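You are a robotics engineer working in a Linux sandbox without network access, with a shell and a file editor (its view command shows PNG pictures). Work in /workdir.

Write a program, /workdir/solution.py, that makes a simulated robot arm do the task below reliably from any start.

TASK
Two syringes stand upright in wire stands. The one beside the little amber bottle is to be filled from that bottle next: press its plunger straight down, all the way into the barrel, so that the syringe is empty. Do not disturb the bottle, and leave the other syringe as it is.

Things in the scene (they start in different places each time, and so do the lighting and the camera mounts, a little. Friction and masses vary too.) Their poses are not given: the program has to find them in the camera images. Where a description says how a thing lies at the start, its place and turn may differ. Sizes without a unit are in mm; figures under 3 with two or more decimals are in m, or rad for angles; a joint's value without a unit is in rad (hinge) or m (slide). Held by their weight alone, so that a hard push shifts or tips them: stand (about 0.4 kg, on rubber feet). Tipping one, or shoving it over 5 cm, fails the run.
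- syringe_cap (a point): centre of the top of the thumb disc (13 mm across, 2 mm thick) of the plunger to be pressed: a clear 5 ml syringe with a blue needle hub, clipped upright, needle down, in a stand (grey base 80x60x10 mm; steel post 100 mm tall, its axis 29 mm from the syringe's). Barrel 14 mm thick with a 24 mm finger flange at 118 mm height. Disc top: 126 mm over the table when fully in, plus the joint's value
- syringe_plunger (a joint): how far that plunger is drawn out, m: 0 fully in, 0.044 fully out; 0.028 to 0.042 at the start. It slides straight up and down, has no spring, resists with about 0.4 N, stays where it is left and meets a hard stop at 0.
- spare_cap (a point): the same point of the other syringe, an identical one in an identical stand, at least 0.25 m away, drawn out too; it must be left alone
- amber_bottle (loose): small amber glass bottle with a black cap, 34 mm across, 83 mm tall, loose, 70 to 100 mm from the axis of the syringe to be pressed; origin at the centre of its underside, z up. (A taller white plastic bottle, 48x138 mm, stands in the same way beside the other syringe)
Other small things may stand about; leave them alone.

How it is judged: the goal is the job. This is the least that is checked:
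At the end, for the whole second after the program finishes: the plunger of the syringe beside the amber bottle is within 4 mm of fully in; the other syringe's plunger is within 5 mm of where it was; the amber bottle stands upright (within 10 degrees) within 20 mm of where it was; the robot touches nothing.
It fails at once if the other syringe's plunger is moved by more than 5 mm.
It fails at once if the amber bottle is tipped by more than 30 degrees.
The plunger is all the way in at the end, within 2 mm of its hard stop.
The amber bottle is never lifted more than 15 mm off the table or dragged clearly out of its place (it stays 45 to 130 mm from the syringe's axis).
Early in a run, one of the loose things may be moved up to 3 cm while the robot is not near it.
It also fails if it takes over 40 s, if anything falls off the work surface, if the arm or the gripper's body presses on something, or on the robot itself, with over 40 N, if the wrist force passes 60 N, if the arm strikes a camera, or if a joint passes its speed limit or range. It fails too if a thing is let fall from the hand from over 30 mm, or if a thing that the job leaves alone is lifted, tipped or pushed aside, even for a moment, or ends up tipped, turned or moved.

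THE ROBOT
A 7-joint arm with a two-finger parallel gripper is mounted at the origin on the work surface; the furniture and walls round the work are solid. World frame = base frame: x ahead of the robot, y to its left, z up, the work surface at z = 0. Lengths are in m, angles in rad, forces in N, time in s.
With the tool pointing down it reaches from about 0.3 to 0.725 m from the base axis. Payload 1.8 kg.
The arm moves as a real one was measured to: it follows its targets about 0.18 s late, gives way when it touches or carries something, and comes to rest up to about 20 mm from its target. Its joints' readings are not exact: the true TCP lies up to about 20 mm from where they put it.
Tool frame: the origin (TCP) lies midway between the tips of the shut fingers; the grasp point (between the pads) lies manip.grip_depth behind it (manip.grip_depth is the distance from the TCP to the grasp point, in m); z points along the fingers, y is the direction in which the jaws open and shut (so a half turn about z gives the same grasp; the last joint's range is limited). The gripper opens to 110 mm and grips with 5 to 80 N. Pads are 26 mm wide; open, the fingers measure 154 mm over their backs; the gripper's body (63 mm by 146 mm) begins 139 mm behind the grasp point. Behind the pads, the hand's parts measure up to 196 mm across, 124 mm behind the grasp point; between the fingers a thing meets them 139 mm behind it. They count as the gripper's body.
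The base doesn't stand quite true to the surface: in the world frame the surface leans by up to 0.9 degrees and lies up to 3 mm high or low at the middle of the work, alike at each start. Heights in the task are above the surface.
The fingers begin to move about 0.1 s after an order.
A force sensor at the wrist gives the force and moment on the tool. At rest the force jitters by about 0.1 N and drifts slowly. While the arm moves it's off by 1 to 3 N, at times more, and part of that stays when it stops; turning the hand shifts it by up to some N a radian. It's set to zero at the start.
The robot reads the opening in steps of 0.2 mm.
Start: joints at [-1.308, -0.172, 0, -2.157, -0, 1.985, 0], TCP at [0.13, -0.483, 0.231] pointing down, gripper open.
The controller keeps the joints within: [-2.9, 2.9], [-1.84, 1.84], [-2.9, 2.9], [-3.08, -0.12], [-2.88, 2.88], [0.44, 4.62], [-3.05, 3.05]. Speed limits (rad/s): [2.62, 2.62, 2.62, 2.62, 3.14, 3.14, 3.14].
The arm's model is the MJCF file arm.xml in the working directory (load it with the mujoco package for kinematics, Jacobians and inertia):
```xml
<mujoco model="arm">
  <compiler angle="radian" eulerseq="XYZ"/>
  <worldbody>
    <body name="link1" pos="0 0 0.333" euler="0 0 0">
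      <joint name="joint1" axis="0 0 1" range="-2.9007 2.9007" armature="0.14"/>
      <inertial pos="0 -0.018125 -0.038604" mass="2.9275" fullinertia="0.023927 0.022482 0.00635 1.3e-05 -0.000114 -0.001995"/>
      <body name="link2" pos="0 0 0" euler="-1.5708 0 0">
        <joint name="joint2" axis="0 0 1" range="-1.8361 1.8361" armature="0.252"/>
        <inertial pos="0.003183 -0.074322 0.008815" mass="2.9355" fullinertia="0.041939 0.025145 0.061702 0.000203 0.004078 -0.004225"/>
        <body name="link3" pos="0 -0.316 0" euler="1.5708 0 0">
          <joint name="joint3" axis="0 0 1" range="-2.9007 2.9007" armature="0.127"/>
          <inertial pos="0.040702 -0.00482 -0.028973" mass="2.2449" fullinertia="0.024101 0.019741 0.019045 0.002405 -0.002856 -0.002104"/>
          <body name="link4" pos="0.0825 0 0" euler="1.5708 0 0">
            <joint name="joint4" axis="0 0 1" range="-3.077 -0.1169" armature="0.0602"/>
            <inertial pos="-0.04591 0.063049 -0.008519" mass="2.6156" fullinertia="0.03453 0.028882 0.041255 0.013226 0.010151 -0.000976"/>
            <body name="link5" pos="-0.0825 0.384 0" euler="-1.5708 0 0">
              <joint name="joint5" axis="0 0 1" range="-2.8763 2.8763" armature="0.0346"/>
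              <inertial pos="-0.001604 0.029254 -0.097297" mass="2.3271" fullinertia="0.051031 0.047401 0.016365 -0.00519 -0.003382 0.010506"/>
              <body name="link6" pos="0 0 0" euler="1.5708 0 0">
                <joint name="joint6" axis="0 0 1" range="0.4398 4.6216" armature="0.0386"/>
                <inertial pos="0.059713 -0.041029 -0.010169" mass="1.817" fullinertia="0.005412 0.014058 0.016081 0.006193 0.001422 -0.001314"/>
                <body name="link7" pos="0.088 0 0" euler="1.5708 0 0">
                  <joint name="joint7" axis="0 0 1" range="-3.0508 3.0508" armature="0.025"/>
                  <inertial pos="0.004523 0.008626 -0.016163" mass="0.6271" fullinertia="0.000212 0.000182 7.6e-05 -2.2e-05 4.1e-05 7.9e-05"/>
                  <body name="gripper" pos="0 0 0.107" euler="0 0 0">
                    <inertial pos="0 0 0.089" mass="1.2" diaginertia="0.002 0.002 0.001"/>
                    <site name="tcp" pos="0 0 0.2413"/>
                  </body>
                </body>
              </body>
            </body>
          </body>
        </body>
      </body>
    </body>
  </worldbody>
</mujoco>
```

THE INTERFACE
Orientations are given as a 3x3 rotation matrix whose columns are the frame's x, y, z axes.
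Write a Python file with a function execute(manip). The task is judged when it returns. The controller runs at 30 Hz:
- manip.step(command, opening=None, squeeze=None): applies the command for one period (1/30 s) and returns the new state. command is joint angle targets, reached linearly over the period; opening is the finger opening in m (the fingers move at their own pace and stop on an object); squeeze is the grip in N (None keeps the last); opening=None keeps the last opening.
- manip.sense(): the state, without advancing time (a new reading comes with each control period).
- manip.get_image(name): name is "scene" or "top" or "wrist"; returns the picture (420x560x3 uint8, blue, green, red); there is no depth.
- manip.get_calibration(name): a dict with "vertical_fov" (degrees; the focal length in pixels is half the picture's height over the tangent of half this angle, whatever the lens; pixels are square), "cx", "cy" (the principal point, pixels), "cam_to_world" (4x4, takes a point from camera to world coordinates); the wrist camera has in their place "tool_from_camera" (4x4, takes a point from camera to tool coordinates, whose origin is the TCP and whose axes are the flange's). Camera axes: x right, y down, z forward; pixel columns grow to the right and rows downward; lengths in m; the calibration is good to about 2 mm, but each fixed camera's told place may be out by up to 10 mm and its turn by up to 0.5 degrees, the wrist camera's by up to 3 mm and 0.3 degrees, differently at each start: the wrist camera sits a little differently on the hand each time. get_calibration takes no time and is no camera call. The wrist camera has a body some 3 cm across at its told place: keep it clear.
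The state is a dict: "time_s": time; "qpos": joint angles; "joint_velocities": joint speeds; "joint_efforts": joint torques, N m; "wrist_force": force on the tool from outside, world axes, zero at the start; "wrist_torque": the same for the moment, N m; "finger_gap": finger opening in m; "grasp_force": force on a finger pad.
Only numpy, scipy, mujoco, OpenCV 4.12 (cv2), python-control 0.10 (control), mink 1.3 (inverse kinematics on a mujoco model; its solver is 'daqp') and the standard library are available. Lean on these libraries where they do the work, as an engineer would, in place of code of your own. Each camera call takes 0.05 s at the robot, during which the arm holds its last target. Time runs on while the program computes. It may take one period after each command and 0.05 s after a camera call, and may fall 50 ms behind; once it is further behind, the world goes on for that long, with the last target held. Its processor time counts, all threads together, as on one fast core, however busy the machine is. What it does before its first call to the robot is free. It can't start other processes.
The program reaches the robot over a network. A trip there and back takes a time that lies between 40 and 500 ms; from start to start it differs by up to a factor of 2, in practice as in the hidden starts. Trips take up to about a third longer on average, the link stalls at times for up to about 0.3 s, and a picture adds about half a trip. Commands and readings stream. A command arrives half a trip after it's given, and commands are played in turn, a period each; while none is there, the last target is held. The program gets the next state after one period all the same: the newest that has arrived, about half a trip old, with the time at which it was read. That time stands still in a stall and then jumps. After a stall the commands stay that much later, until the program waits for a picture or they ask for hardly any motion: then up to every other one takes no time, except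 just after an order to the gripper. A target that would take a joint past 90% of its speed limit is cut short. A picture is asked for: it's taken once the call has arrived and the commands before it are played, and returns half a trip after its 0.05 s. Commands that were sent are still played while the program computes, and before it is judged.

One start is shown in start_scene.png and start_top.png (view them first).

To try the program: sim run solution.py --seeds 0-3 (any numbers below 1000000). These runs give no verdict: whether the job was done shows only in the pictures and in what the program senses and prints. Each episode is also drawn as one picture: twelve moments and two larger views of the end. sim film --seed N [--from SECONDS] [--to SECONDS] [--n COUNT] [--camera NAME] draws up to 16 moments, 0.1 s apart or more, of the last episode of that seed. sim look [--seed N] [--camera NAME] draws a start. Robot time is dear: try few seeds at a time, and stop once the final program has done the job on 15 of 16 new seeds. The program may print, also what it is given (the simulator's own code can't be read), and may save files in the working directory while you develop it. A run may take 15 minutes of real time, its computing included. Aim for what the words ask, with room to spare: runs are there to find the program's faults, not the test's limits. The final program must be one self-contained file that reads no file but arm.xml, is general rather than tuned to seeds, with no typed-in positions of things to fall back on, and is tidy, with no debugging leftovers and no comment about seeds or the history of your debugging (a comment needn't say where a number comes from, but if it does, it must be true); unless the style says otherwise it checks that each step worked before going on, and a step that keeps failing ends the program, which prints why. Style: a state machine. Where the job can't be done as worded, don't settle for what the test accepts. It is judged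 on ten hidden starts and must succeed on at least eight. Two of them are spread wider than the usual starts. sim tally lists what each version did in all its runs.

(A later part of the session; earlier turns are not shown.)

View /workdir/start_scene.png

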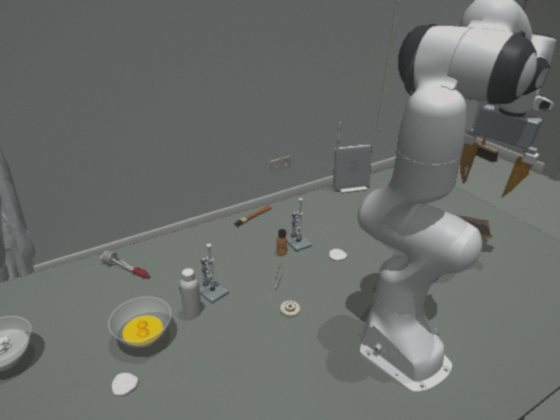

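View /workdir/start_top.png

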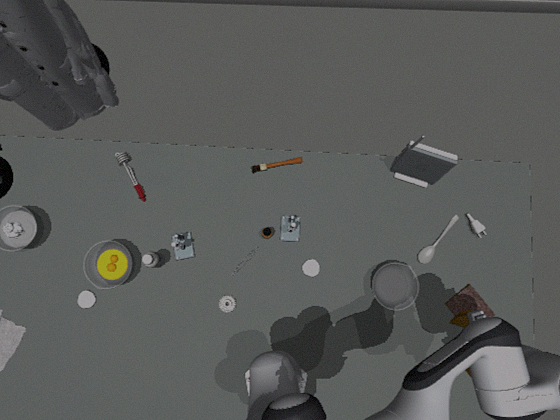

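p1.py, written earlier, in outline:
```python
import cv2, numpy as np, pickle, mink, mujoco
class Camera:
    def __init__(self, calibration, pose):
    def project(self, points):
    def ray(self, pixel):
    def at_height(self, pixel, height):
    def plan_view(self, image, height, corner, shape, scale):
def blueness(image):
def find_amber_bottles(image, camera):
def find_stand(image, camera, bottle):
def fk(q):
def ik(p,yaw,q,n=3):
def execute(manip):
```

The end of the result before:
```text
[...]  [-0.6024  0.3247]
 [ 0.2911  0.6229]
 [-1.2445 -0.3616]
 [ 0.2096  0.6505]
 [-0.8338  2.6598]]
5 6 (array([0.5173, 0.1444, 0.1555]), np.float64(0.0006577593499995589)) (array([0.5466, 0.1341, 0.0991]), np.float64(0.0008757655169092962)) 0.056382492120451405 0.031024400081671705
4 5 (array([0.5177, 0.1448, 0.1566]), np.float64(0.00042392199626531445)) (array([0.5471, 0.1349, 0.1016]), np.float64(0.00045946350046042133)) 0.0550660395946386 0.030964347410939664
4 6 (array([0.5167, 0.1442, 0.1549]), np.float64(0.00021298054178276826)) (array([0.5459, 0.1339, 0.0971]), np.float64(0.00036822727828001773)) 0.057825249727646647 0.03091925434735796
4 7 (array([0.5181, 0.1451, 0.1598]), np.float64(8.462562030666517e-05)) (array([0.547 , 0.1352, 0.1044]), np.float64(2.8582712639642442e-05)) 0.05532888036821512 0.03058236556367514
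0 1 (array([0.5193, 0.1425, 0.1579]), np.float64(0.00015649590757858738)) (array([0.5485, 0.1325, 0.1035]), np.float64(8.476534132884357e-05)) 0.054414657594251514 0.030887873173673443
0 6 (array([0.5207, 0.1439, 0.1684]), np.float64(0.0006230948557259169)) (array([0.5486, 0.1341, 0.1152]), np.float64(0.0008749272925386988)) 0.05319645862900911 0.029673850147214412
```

```bash
cd /workdir; cat > part_head.py <<'E'
"""Press home the plunger of the syringe that stands beside the amber bottle.

LOCATE  the top camera finds the amber bottle and the stand beside it
SURVEY  two wrist pictures give the thumb disc and the top of the stand's post in space
ALIGN   the fingertips come down to just above the disc, corrected by the wrist camera
PRESS   the shut fingertips go straight down until the wrist feels the hard stop
VERIFY  two more wrist pictures measure the disc's height over the post

Lengths are in m. Points seen by the wrist camera are placed with the joint readings, so they share
the fingertips' error, which then cancels.
"""
import itertools
from collections import Counter, namedtuple
from enum import Enum, auto

import cv2
import mink
import mujoco
import numpy as np

PERIOD = 1 / 30
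IMAGE_HEIGHT = 420

# The things
BOTTLE_WIDTH, BOTTLE_HEIGHT = 0.034, 0.083
BOTTLE_RANGE = (0.035, 0.14)        # from the syringe, allowing for a bottle that has been moved
BASE_SIZE = (0.080, 0.060, 0.010)
POST_WIDTH, POST_HEIGHT, POST_OFFSET = 0.010, 0.100, 0.029
DISC_WIDTH, DISC_HOME, STROKE = 0.013, 0.126, 0.044
TIP_HALF_WIDTH = 0.009              # of the fingertips, along the tool's x

# Vision
MIN_STAND_CONTRAST = 0.02
EDGE_CONTRAST = 0.02                # slope of log brightness, per cell, that counts as half an edge
MIN_CIRCLE_SCORE = 0.3

# Motion
SURVEY_HEIGHT = 0.24
SURVEY_BACK, SURVEY_SIDE = 0.035, 0.04
PEEK_OPENING = 0.04                 # lets the wrist camera see the disc between the fingers
HOVER = 0.016                       # fingertips over the disc at the last look
AIM_TOLERANCE = (0.003, 0.0015)     # along and across the fingertips' edge
TRIM_GAIN, TRIM_LIMIT = 1.0, 0.02   # integral action against joint friction, 1/s and m
PRESS_SPEED, CREEP_SPEED = 0.018, 0.007
STOP_FORCE, SIDE_FORCE_LIMIT = 3.5, 4.0
HOME_TOLERANCE = 0.002

MAX_FAILURES = 3                    # of any one step
DEADLINE = 38.0

Syringe = namedtuple("Syringe", "disc post")


class StepFailed(Exception):
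    """A step's check did not pass."""


E
cat > part_tail.py <<'E'


def find_in_space(views, near, diameter, spread, height_spread):
    """Level circles on which the views agree, as pairs of point and score."""
    cameras = [camera for _, camera in views]
    found = []
    for circles in itertools.product(*(find_circles(view, near, diameter, spread, height_spread) for view in views)):
        pixels, scores = zip(*circles)
        point, miss = triangulate(cameras, pixels)
        if miss < 0.003 and abs(point[2] - near[2]) < height_spread:
            found.append((point, sum(scores)))
    return found


def find_syringe(views, place):
    """A thumb disc with the top of a stand's post beside and below it, near a place (x, y)."""
    discs = find_in_space(views, np.append(place, DISC_HOME + STROKE / 2), DISC_WIDTH, 0.075, 0.05)
    posts = find_in_space(views, np.append(place, POST_HEIGHT), POST_WIDTH, 0.09, 0.035)
    pairs = [(disc_score + post_score, Syringe(disc, post))
             for (disc, disc_score), (post, post_score) in itertools.product(discs, posts)
             if abs(np.linalg.norm((disc - post)[:2]) - POST_OFFSET) < 0.006
             and -0.008 < plunger_out(Syringe(disc, post)) < STROKE + 0.008]
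    if not pairs:
        raise StepFailed("the wrist camera does not see a syringe in its stand")
    return max(pairs, key=lambda pair: pair[0])[1]


def plunger_out(syringe):
    """How far the plunger is drawn out, from the disc's height over the post."""
    return syringe.disc[2] - syringe.post[2] - (DISC_HOME - POST_HEIGHT)


def mount_error(images, camera):
    """Where the wrist camera really sits less where it is told to, from the shut fingertips' near corner."""
    corner = np.array([TIP_HALF_WIDTH, 0.0, 0.0])
    left, top = np.int32(camera.project(corner)) - 20
    finger = np.ones((40, 40), bool)
    for image in images:
        window = cv2.cvtColor(image[top:top + 40, left:left + 40], cv2.COLOR_BGR2HSV)
        finger &= cv2.inRange(window, (10, 130, 20), (30, 255, 255)) > 0
    rows, columns = np.nonzero(cv2.morphologyEx(np.uint8(finger), cv2.MORPH_OPEN, np.ones((3, 3))))
    if len(rows):
        apex = (left + columns[rows < rows.min() + 4].mean(), top + rows.min() - 0.5)
        error = corner - camera.at_height(apex, 0.0)
        if np.linalg.norm(error) < 0.008:
            return error
    raise StepFailed("the wrist camera does not see the fingertips where they should be")


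def heading(point):
    """The hand's level axes over a point, as rows: outward from the base, and to the left."""
    outward = point[:2] / np.linalg.norm(point[:2])
    return np.array([outward, [-outward[1], outward[0]]])


def ease(duration):
    """Minimum-jerk progress from 0 to 1, one value a period."""
    share = np.linspace(0, 1, int(duration / PERIOD) + 1)[1:]
    return share ** 3 * (10 - 15 * share + 6 * share ** 2)


class Arm:
    """Moves the TCP with the fingers pointing down and the wrist camera on the side away from the base."""

    def __init__(self, manip):
        model = mujoco.MjModel.from_xml_path("arm.xml")
        self.commanded, self.measured = mink.Configuration(model), mink.Configuration(model)
        self.tool_task = mink.FrameTask("tcp", "site", position_cost=1.0, orientation_cost=1.0, lm_damping=1.0)
        self.elbow_task = mink.PostureTask(model, cost=[0, 0, 0.05, 0, 0, 0, 0])
        self.elbow_task.set_target(np.zeros(7))
        self.limits = [mink.ConfigurationLimit(model)]
        self.manip = manip
        self.state = manip.sense()
        self.commanded.update(self.state["qpos"])
        self.target = self.position()
        self.opening = None
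        self.calibration = manip.get_calibration("wrist")
        self.mount = np.array(self.calibration["tool_from_camera"])

    def pose(self):
        self.measured.update(self.state["qpos"])
        return self.measured.get_transform_frame_to_world("tcp", "site").as_matrix()

    def position(self):
        return self.pose()[:3, 3]

    def step(self, target):
        self.target = np.array(target)
        (cos, sin), _ = heading(self.target)
        rotation = mink.SO3.from_matrix(np.array([[cos, sin, 0], [sin, -cos, 0], [0, 0, -1.0]]))
        self.tool_task.set_target(mink.SE3.from_rotation_and_translation(rotation, self.target))
        for _ in range(2):
            change = mink.solve_ik(self.commanded, [self.tool_task, self.elbow_task], 1.0, "daqp",
                                   damping=1e-4, limits=self.limits)
            self.commanded.integrate_inplace(change, 1.0)
        self.state = self.manip.step(self.commanded.q, opening=self.opening)

    def hold(self, duration):
        for _ in range(int(duration / PERIOD)):
            self.step(self.target)

    def move(self, goal, arch=0.0):
        """Go round the base to a goal, rising by arch on the way."""
        start, end = (np.array([np.arctan2(p[1], p[0]), np.hypot(p[0], p[1]), p[2]]) for p in (self.target, goal))
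        turn, length = abs(end[0] - start[0]), np.linalg.norm((end - start)[1:])
        for share in ease(max(0.7 + turn, 0.5 + length / 0.2)):
            azimuth, radius, height = start + share * (end - start)
            self.step([radius * np.cos(azimuth), radius * np.sin(azimuth), height + arch * np.sin(np.pi * share)])

    def steer(self, place, rise):
        """Rise for one period while trimming the target so that the TCP comes over a place (x, y)."""
        trim = self.target[:2] - place + TRIM_GAIN * PERIOD * (place - self.position()[:2])
        self.step(np.append(place + np.clip(trim, -TRIM_LIMIT, TRIM_LIMIT), self.target[2] + rise))

    def descend(self, goal, duration):
        """Bring the measured TCP down to a goal that lies nearly under it."""
        start = self.position()
        progress = ease(duration)
        for rise in np.diff(progress, prepend=0.0) * (goal[2] - start[2]):
            self.steer(goal[:2], rise)

    def look(self):
        """A wrist picture taken at rest, with the hand's pose."""
        self.hold(0.4)
        image = self.manip.get_image("wrist")
        self.state = self.manip.sense()
        for _ in range(30):
            if np.abs(self.state["joint_velocities"]).max() < 0.015:
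                return image, self.pose()
            self.step(self.target)
        raise StepFailed("the arm does not come to rest")

    def view(self, image, pose):
        return image, Camera(self.calibration, pose @ self.mount)

    def shut(self):
        self.opening = 0.0
        for _ in range(60):
            self.step(self.target)
            if self.state["finger_gap"] < 0.002:
                return
        raise StepFailed("the fingers do not shut")


class State(Enum):
    LOCATE = auto()
    SURVEY = auto()
    ALIGN = auto()
    PRESS = auto()
    VERIFY = auto()
    DONE = auto()


class Job:
    """The state machine: each step returns the next state, or raises StepFailed."""

    def __init__(self, manip):
        self.manip, self.arm = manip, Arm(manip)
        self.place = self.syringe = None
        self.failures = Counter()

    def run(self):
        # For each state: its step, where to go on from if it fails, and the time to allow for it
        steps = {State.LOCATE: (self.locate, State.LOCATE, 2),
                 State.SURVEY: (self.survey, State.SURVEY, 5),
                 State.ALIGN: (self.align, State.SURVEY, 8),
                 State.PRESS: (self.press, State.SURVEY, 7),
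                 State.VERIFY: (self.verify, State.SURVEY, 4)}
        state = State.LOCATE
        while state is not State.DONE:
            step, recovery, duration = steps[state]
            if self.arm.state["time_s"] + duration > DEADLINE:
                return self.give_up(f"no time left for {state.name}")
            try:
                state = step()
            except StepFailed as failure:
                print(f"{state.name} failed: {failure}")
                self.failures[state] += 1
                if self.failures[state] == MAX_FAILURES:
                    return self.give_up(f"{state.name} keeps failing: {failure}")
                self.withdraw()
                state = recovery

    def give_up(self, reason):
        print(f"Giving up: {reason}")
        self.withdraw()

    def withdraw(self):
        if self.arm.target[2] < SURVEY_HEIGHT - 0.02:
            self.arm.move(np.append(self.arm.target[:2], SURVEY_HEIGHT))

    def locate(self):
        calibration = self.manip.get_calibration("top")
        camera = Camera(calibration, calibration["cam_to_world"])
        image = self.manip.get_image("top")
        candidates = []
        for bottle, likeness in find_amber_bottles(image, camera):
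            stand, contrast = find_stand(image, camera, bottle)
            if contrast > MIN_STAND_CONTRAST:
                candidates.append((likeness + 10 * contrast, stand))
        if not candidates:
            raise StepFailed("the top camera does not see an amber bottle beside a stand")
        self.place = max(candidates, key=lambda candidate: candidate[0])[1]
        return State.SURVEY

    def look_from_both_sides(self):
        """Two wrist pictures of the place; after a failure they are taken from a little further back."""
        back = SURVEY_BACK + 0.015 * (self.failures[State.SURVEY] + self.failures[State.VERIFY])
        self.arm.opening = 0.0
        pictures = []
        for side in (-SURVEY_SIDE, SURVEY_SIDE):
            goal = np.append(self.place + np.array([-back, side]) @ heading(self.place), SURVEY_HEIGHT)
            self.arm.move(goal, arch=0.05 if np.linalg.norm(goal - self.arm.target) > 0.2 else 0.0)
            pictures.append(self.arm.look())
        return pictures

    def survey(self):
        pictures = self.look_from_both_sides()
        self.arm.mount[:3, 3] += mount_error([image for image, _ in pictures],
                                             Camera(self.arm.calibration, self.arm.mount))
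        self.syringe = find_syringe([self.arm.view(*picture) for picture in pictures], self.place)
        self.place = self.syringe.disc[:2]
        print(f"Syringe at {self.place.round(3)}, plunger {1000 * plunger_out(self.syringe):.1f} mm out")
        return State.ALIGN

    def aim(self):
        """Look for the disc between the fingers; returns how far the TCP is off it, along and across."""
        height = self.syringe.disc[2]
        view = self.arm.view(*self.arm.look())
        circles = find_circles(view, np.append(self.place, height), DISC_WIDTH, 0.015, 0.015)
        if not circles:
            raise StepFailed("the disc is not seen between the fingers")
        self.place = view[1].at_height(circles[0][0], height)[:2]
        return heading(self.place) @ (self.place - self.arm.position()[:2])

    def align(self):
        arm, height = self.arm, self.syringe.disc[2]
        arm.opening = PEEK_OPENING
        arm.move(np.append(self.place, height + 0.065))
        arm.hold(0.3)
        arm.descend(np.append(self.place, height + 0.035), 1.2)
        self.aim()
        arm.descend(np.append(self.place, height + HOVER), 1.2)
        for _ in range(3):
            miss = self.aim()
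            if np.all(abs(miss) < AIM_TOLERANCE):
                break
            arm.descend(np.append(self.place, height + HOVER), 1.2)
        else:
            raise StepFailed(f"the fingertips stay {(1000 * miss).round(1)} mm off the disc")
        if arm.position()[2] < height + HOVER / 2:
            raise StepFailed("the fingertips are too low to shut over the disc")
        arm.shut()
        return State.PRESS

    def press(self):
        arm = self.arm
        home = self.syringe.post[2] + DISC_HOME - POST_HEIGHT
        readings = []
        for _ in range(6):
            arm.step(arm.target)
            readings.append(arm.state["wrist_force"])
        zero = np.mean(readings, axis=0)
        while True:
            force = np.mean(readings[-3:], axis=0) - zero
            to_go = arm.position()[2] - home
            if force[2] > STOP_FORCE:
                break
            if np.linalg.norm(force[:2]) > SIDE_FORCE_LIMIT:
                raise StepFailed("the fingertips are pushed sideways")
            if to_go < -0.012 or arm.target[2] < home - 0.035:
                raise StepFailed("no hard stop is felt")
            rise = -PERIOD * np.interp(to_go, (0.006, 0.014), (CREEP_SPEED, PRESS_SPEED))
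            if force[2] < STOP_FORCE / 3:
                arm.steer(self.place, rise)
            else:
                arm.step(arm.target + (0, 0, rise))
            readings.append(arm.state["wrist_force"])
        if to_go > 0.012:
            raise StepFailed(f"stopped {1000 * to_go:.0f} mm short")
        print(f"Hard stop felt with {force[2]:.1f} N, {1000 * to_go:+.1f} mm from where it was expected")
        self.withdraw()
        return State.VERIFY

    def verify(self):
        views = [self.arm.view(*picture) for picture in self.look_from_both_sides()]
        left = plunger_out(find_syringe(views, self.place))
        if left > HOME_TOLERANCE:
            raise StepFailed(f"the plunger is still {1000 * left:.1f} mm out")
        print(f"Done: the plunger measures {1000 * left:+.1f} mm from fully in")
        return State.DONE


def execute(manip):
    cv2.setNumThreads(1)
    Job(manip).run()
E
cat > rec.py <<'E'


import pickle as _pk
_execute = execute
class _Rec:
    def __init__(s, m): s.m=m; s.log=[]; s.shots=[]; s.cal={n:m.get_calibration(n) for n in ('top','wrist','scene')}
    def sense(s): return s.m.sense()
    def get_calibration(s,n): return s.m.get_calibration(n)
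    def step(s,c,opening=None,squeeze=None):
        st=s.m.step(c,opening=opening,squeeze=squeeze); s.log.append((np.array(c),st)); return st
    def get_image(s,n):
        im=s.m.get_image(n); s.shots.append((n,im,s.m.sense())); return im
_aim=Job.aim
def _a(self):
    r=_aim(self); print('  aim t',round(self.arm.state['time_s'],1),(r*1000).round(1),'clear',round(1000*(self.arm.position()[2]-self.syringe.disc[2]),1)); _R.place=self.place; _R.syr=tuple(self.syringe); return r
Job.aim=_a
_me=mount_error
def mount_error(i,c):
    r=_me(i,c); print('  mount',(r*1000).round(1)); return r
def execute(manip):
    global _R
    _R=r=_Rec(manip); r.place=r.syr=None
    try: _execute(r)
    finally:
        n=f"d/r_{int(r.cal['top']['cam_to_world'][0][3]*1e6)}.pkl"; print('  ',n)
        _pk.dump((r.cal,r.log,r.shots,r.place,r.syr),open(n,'wb'))
E
cat part_head.py part_cam.py part_tail.py > solution.py; cat solution.py rec.py > dev.py; sim run dev.py --seeds 2-3
```

```text
seed 2: ran (34.44 s, 1.17 s of it while the program computed)
  peaks (forces smoothed over 0.04 s; joint_speed as a share of its limit): {'wrist_N': 1.88, 'joint_speed': 0.49}
  printed:
      mount [ 0.3 -1.8  0. ]
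    Syringe at [0.518 0.145], plunger 30.3 mm out
      aim t 7.7 [-2.6  2.9] clear 39.4
      aim t 9.5 [-1.2  1.8] clear 16.7
    ALIGN failed: the disc is not seen between the fingers
      mount [-0.  0.  0.]
    Syringe at [0.518 0.145], plunger 30.2 mm out
      aim t 18.1 [-2.7  2. ] clear 39.5
      aim t 19.8 [-1.1  2.5] clear 17.1
    ALIGN failed: the disc is not seen between the fingers
      mount [-0.  0.  0.]
    Syringe at [0.518 0.145], plunger 30.7 mm out
      aim t 28.6 [-2.4  2.2] clear 39.7
      aim t 30.4 [-1.   2.5] clear 16.6
    ALIGN failed: the disc is not seen between the fingers
    Giving up: ALIGN keeps failing: the disc is not seen between the fingers
       d/r_313868.pkl
seed 3: ran (20.79 s, 0.85 s of it while the program computed)
  peaks (forces smoothed over 0.04 s; joint_speed as a share of its limit): {'wrist_N': 5.12, 'joint_speed': 0.41}
  printed:
      mount [-1.4 -1.3  0. ]
    Syringe at [ 0.48  -0.172], plunger 41.3 mm out
      aim t 7.0 [-3.   1.3] clear 39.8
      aim t 8.8 [-0.4  2.3] clear 16.1
      aim t 10.6 [-0.4  0.7] clear 16.1
    Hard stop felt with 3.7 N, +3.1 mm from where it was expected
    Done: the plunger measures +0.5 mm from fully in
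       d/r_328616.pkl
seed 2 drawn, picture: /workdir/pics/film_5_2.png
seed 3 drawn, picture: /workdir/pics/film_5_3.png
2 run
```

```bash
cd /workdir; cat > show.py <<'E'
import sys,cv2,numpy as np,pickle,matplotlib; matplotlib.use('Agg'); import matplotlib.pyplot as plt
import p1, solution as S
fs=sys.argv[1:]
fig,ax=plt.subplots(3,len(fs),figsize=(max(9,4.5*len(fs)),10),squeeze=False); rows=[]
for k,f in enumerate(fs):
    cal,log,shots,place,syr=pickle.load(open(f'd/r_{f}.pkl','rb'))
    t=np.array([l[1]['time_s'] for l in log]); P=np.array([p1.fk(l[1]['qpos'])[:3,3] for l in log]); C=np.array([p1.fk(l[0])[:3,3] for l in log]); F=np.array([l[1]['wrist_force'] for l in log])
    H=S.heading(place); m=t>5
    e=(P[:,:2]-place)@H.T*1000; c=(C[:,:2]-place)@H.T*1000
    ax[0,k].plot(t[m],e[m]); ax[0,k].plot(t[m],c[m],':'); ax[0,k].set_ylim(-12,12); ax[0,k].set_title(f)
    ax[1,k].plot(t[m],P[m,2],t[m],C[m,2]); ax[1,k].axhline(syr[0][2]); ax[1,k].axhline(syr[1][2]+.026)
    ax[2,k].plot(t[m],np.c_[F[:,:2]@H.T,F[:,2]][m])
    for a in ax[:,k]: a.grid()
    w=[s[1][120:300,190:410] for s in shots if s[0]=='wrist'][:8]; w+=[w[0]*0]*(8-len(w)); rows.append(np.hstack(w))
plt.tight_layout(); plt.savefig('m_s.png',dpi=80); cv2.imwrite('m_t.png',np.vstack(rows))
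E
python show.py 313868 328616
```

View /workdir/m_t.png

View /workdir/m_s.png

View /workdir/pics/film_5_3.png

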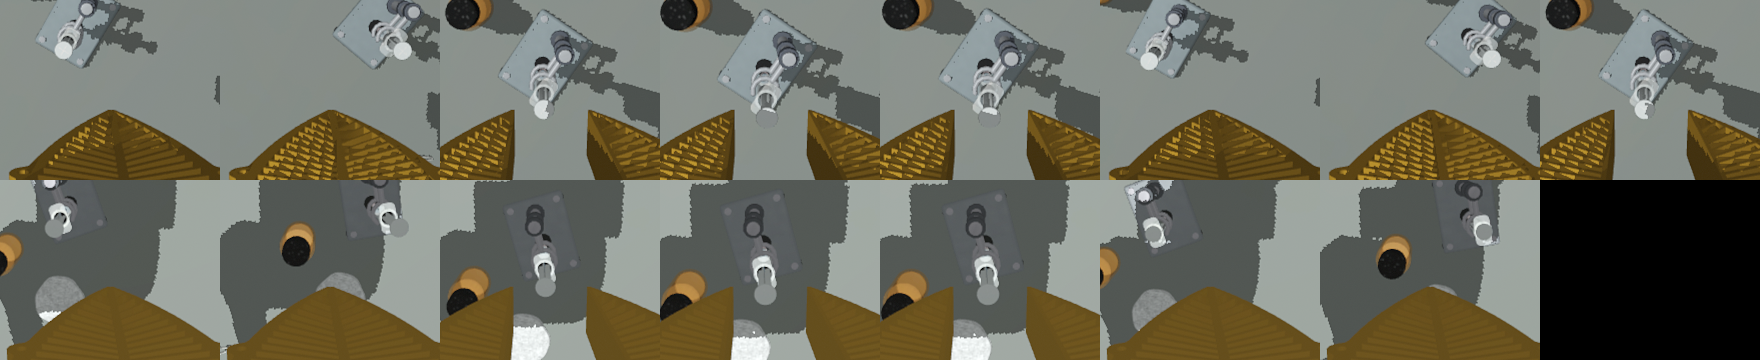

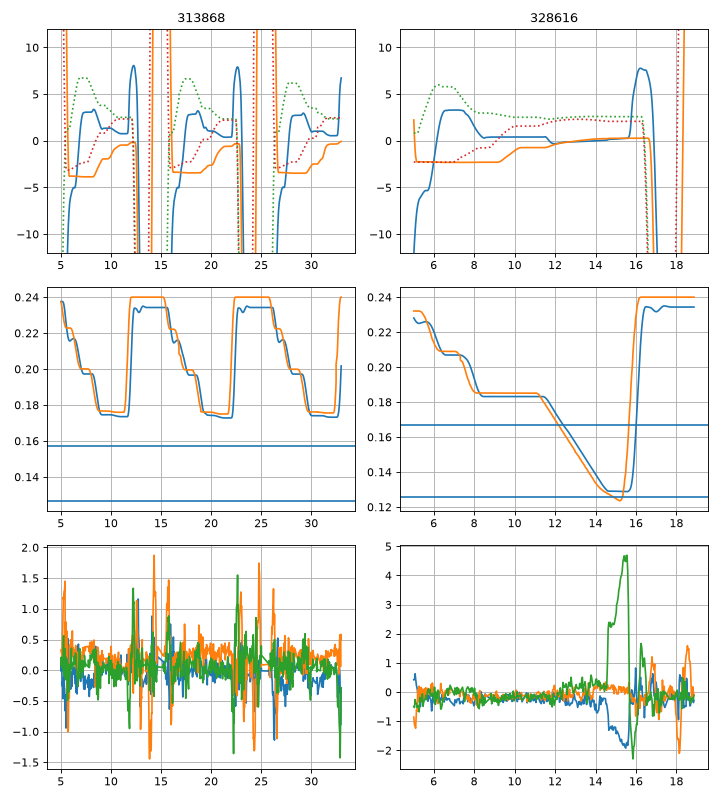

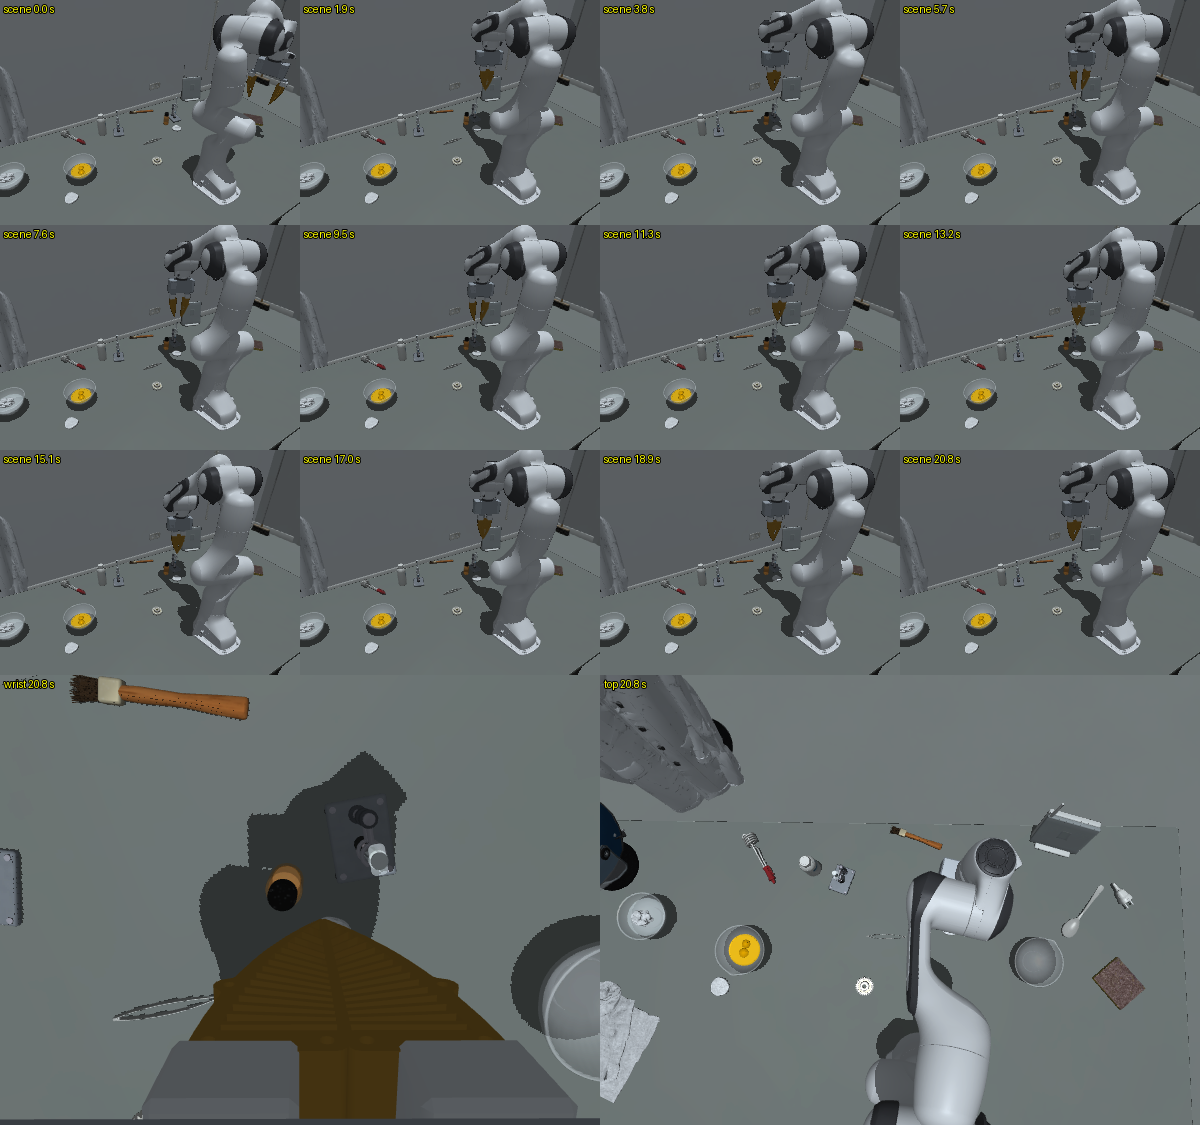

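```bash
cd /workdir; cat > ev.py <<'E'
import sys,cv2,numpy as np,pickle,p1, solution as S
np.set_printoptions(precision=1,suppress=True)
crops=[]
for f in sys.argv[1:]:
    cal,log,shots,place,syr=pickle.load(open(f'd/r_{f}.pkl','rb')); print(f)
    S.MIN_CIRCLE_SCORE=0.1
    W=[s for s in shots if s[0]=='wrist']
    mount=np.array(cal['wrist']['tool_from_camera']); mount[:3,3]+=S.mount_error([s[1] for s in W[:2]],S.Camera(cal['wrist'],mount))
    for n,im,st in W[:9]:
        T=p1.fk(st['qpos']); cam=S.Camera(cal['wrist'],T@mount)
        if T[2,3]>0.22: continue
        o=''
        for ec in (0.02,0.01,0.005):
            S.EDGE_CONTRAST=ec
            for p,d in ((syr[0],.013),(syr[1],.010)):
                c=S.find_circles((im,cam),p,d,0.015,0.012)
                o+=f" {1000*(cam.at_height(c[0][0],p[2])-p)[:2]} {c[0][1]:.2f}/{c[1][1] if len(c)>1 else 0:.2f}" if c else ' none'
            o+=' |'
        print(round(T[2,3],3),o,im[5:25,260:280].reshape(-1,3).std(0))
        u,v=np.int32(cam.project(syr[0])); crops.append(cv2.resize(im[v-70:v+20,u-45:u+45],None,fx=4,fy=4,interpolation=cv2.INTER_NEAREST))
crops+=[crops[0]*0]*(-len(crops)%5)
cv2.imwrite('m_t.png',np.vstack([np.hstack(crops[i:i+5]) for i in range(0,len(crops),5)]))
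E
python ev.py 313868 328616
```

View /workdir/m_t.png

```text
313868
0.197  [-1.1  1.7] 0.46/0.24 [-1.1  1.4] 0.93/0.26 | [-1.2  1.8] 0.49/0.25 [-1.1  1.4] 0.89/0.24 | [-1.3  1.7] 0.48/0.25 [-1.1  1.4] 0.80/0.23 | [0.5 0.5 0.4]
0.175  [-1.6  2.6] 0.34/0.15 [-1.7  2.4] 0.92/0.26 | [-1.6  2.5] 0.45/0.17 [-1.7  2.4] 0.88/0.24 | [-1.6  2.5] 0.52/0.17 [-1.7  2.5] 0.79/0.15 | [0.5 0.4 0.5]
0.174  [-1.7  3. ] 0.26/0.16 [-1.7  2.4] 0.93/0.27 | [-1.7  3. ] 0.35/0.16 [-1.6  2.5] 0.90/0.26 | [-1.7  3. ] 0.41/0.15 [-1.6  2.5] 0.81/0.20 | [0.5 0.4 0.6]
0.197  [-1.1  1.3] 0.42/0.24 [-1.1  1.4] 0.92/0.26 | [-1.1  1.2] 0.47/0.25 [-1.1  1.5] 0.88/0.23 | [-1.2  1.2] 0.46/0.25 [-1.1  1.5] 0.79/0.15 | [0.5 0.5 0.4]
0.174  [-1.6  2.5] 0.32/0.16 [-1.7  2.5] 0.92/0.27 | [-1.6  2.4] 0.43/0.16 [-1.7  2.5] 0.89/0.25 | [-1.5  2.3] 0.49/0.16 [-1.7  2.5] 0.80/0.18 | [0.5 0.4 0.5]
328616
0.207  [-0.1  1.4] 0.77/0.24 [-0.4  1.3] 0.93/0.21 | [-0.2  1.4] 0.82/0.25 [-0.4  1.3] 0.87/0.22 | [-0.2  1.5] 0.81/0.23 [-0.4  1.3] 0.74/0.18 | [0.5 0.4 0.7]
0.183  [-0.   2.4] 0.79/0.26 [-0.3  2.5] 0.93/0.24 | [-0.1  2.4] 0.84/0.25 [-0.3  2.5] 0.87/0.24 | [-0.1  2.4] 0.84/0.23 [-0.3  2.5] 0.74/0.18 | [0.6 0.2 0.5]
0.183  [-0.   2.4] 0.78/0.26 [-0.3  2.5] 0.93/0.20 | [-0.1  2.4] 0.84/0.24 [-0.3  2.5] 0.86/0.20 | [-0.1  2.5] 0.84/0.22 [-0.3  2.5] 0.73/0.18 | [0.6 0.3 0.5]
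```

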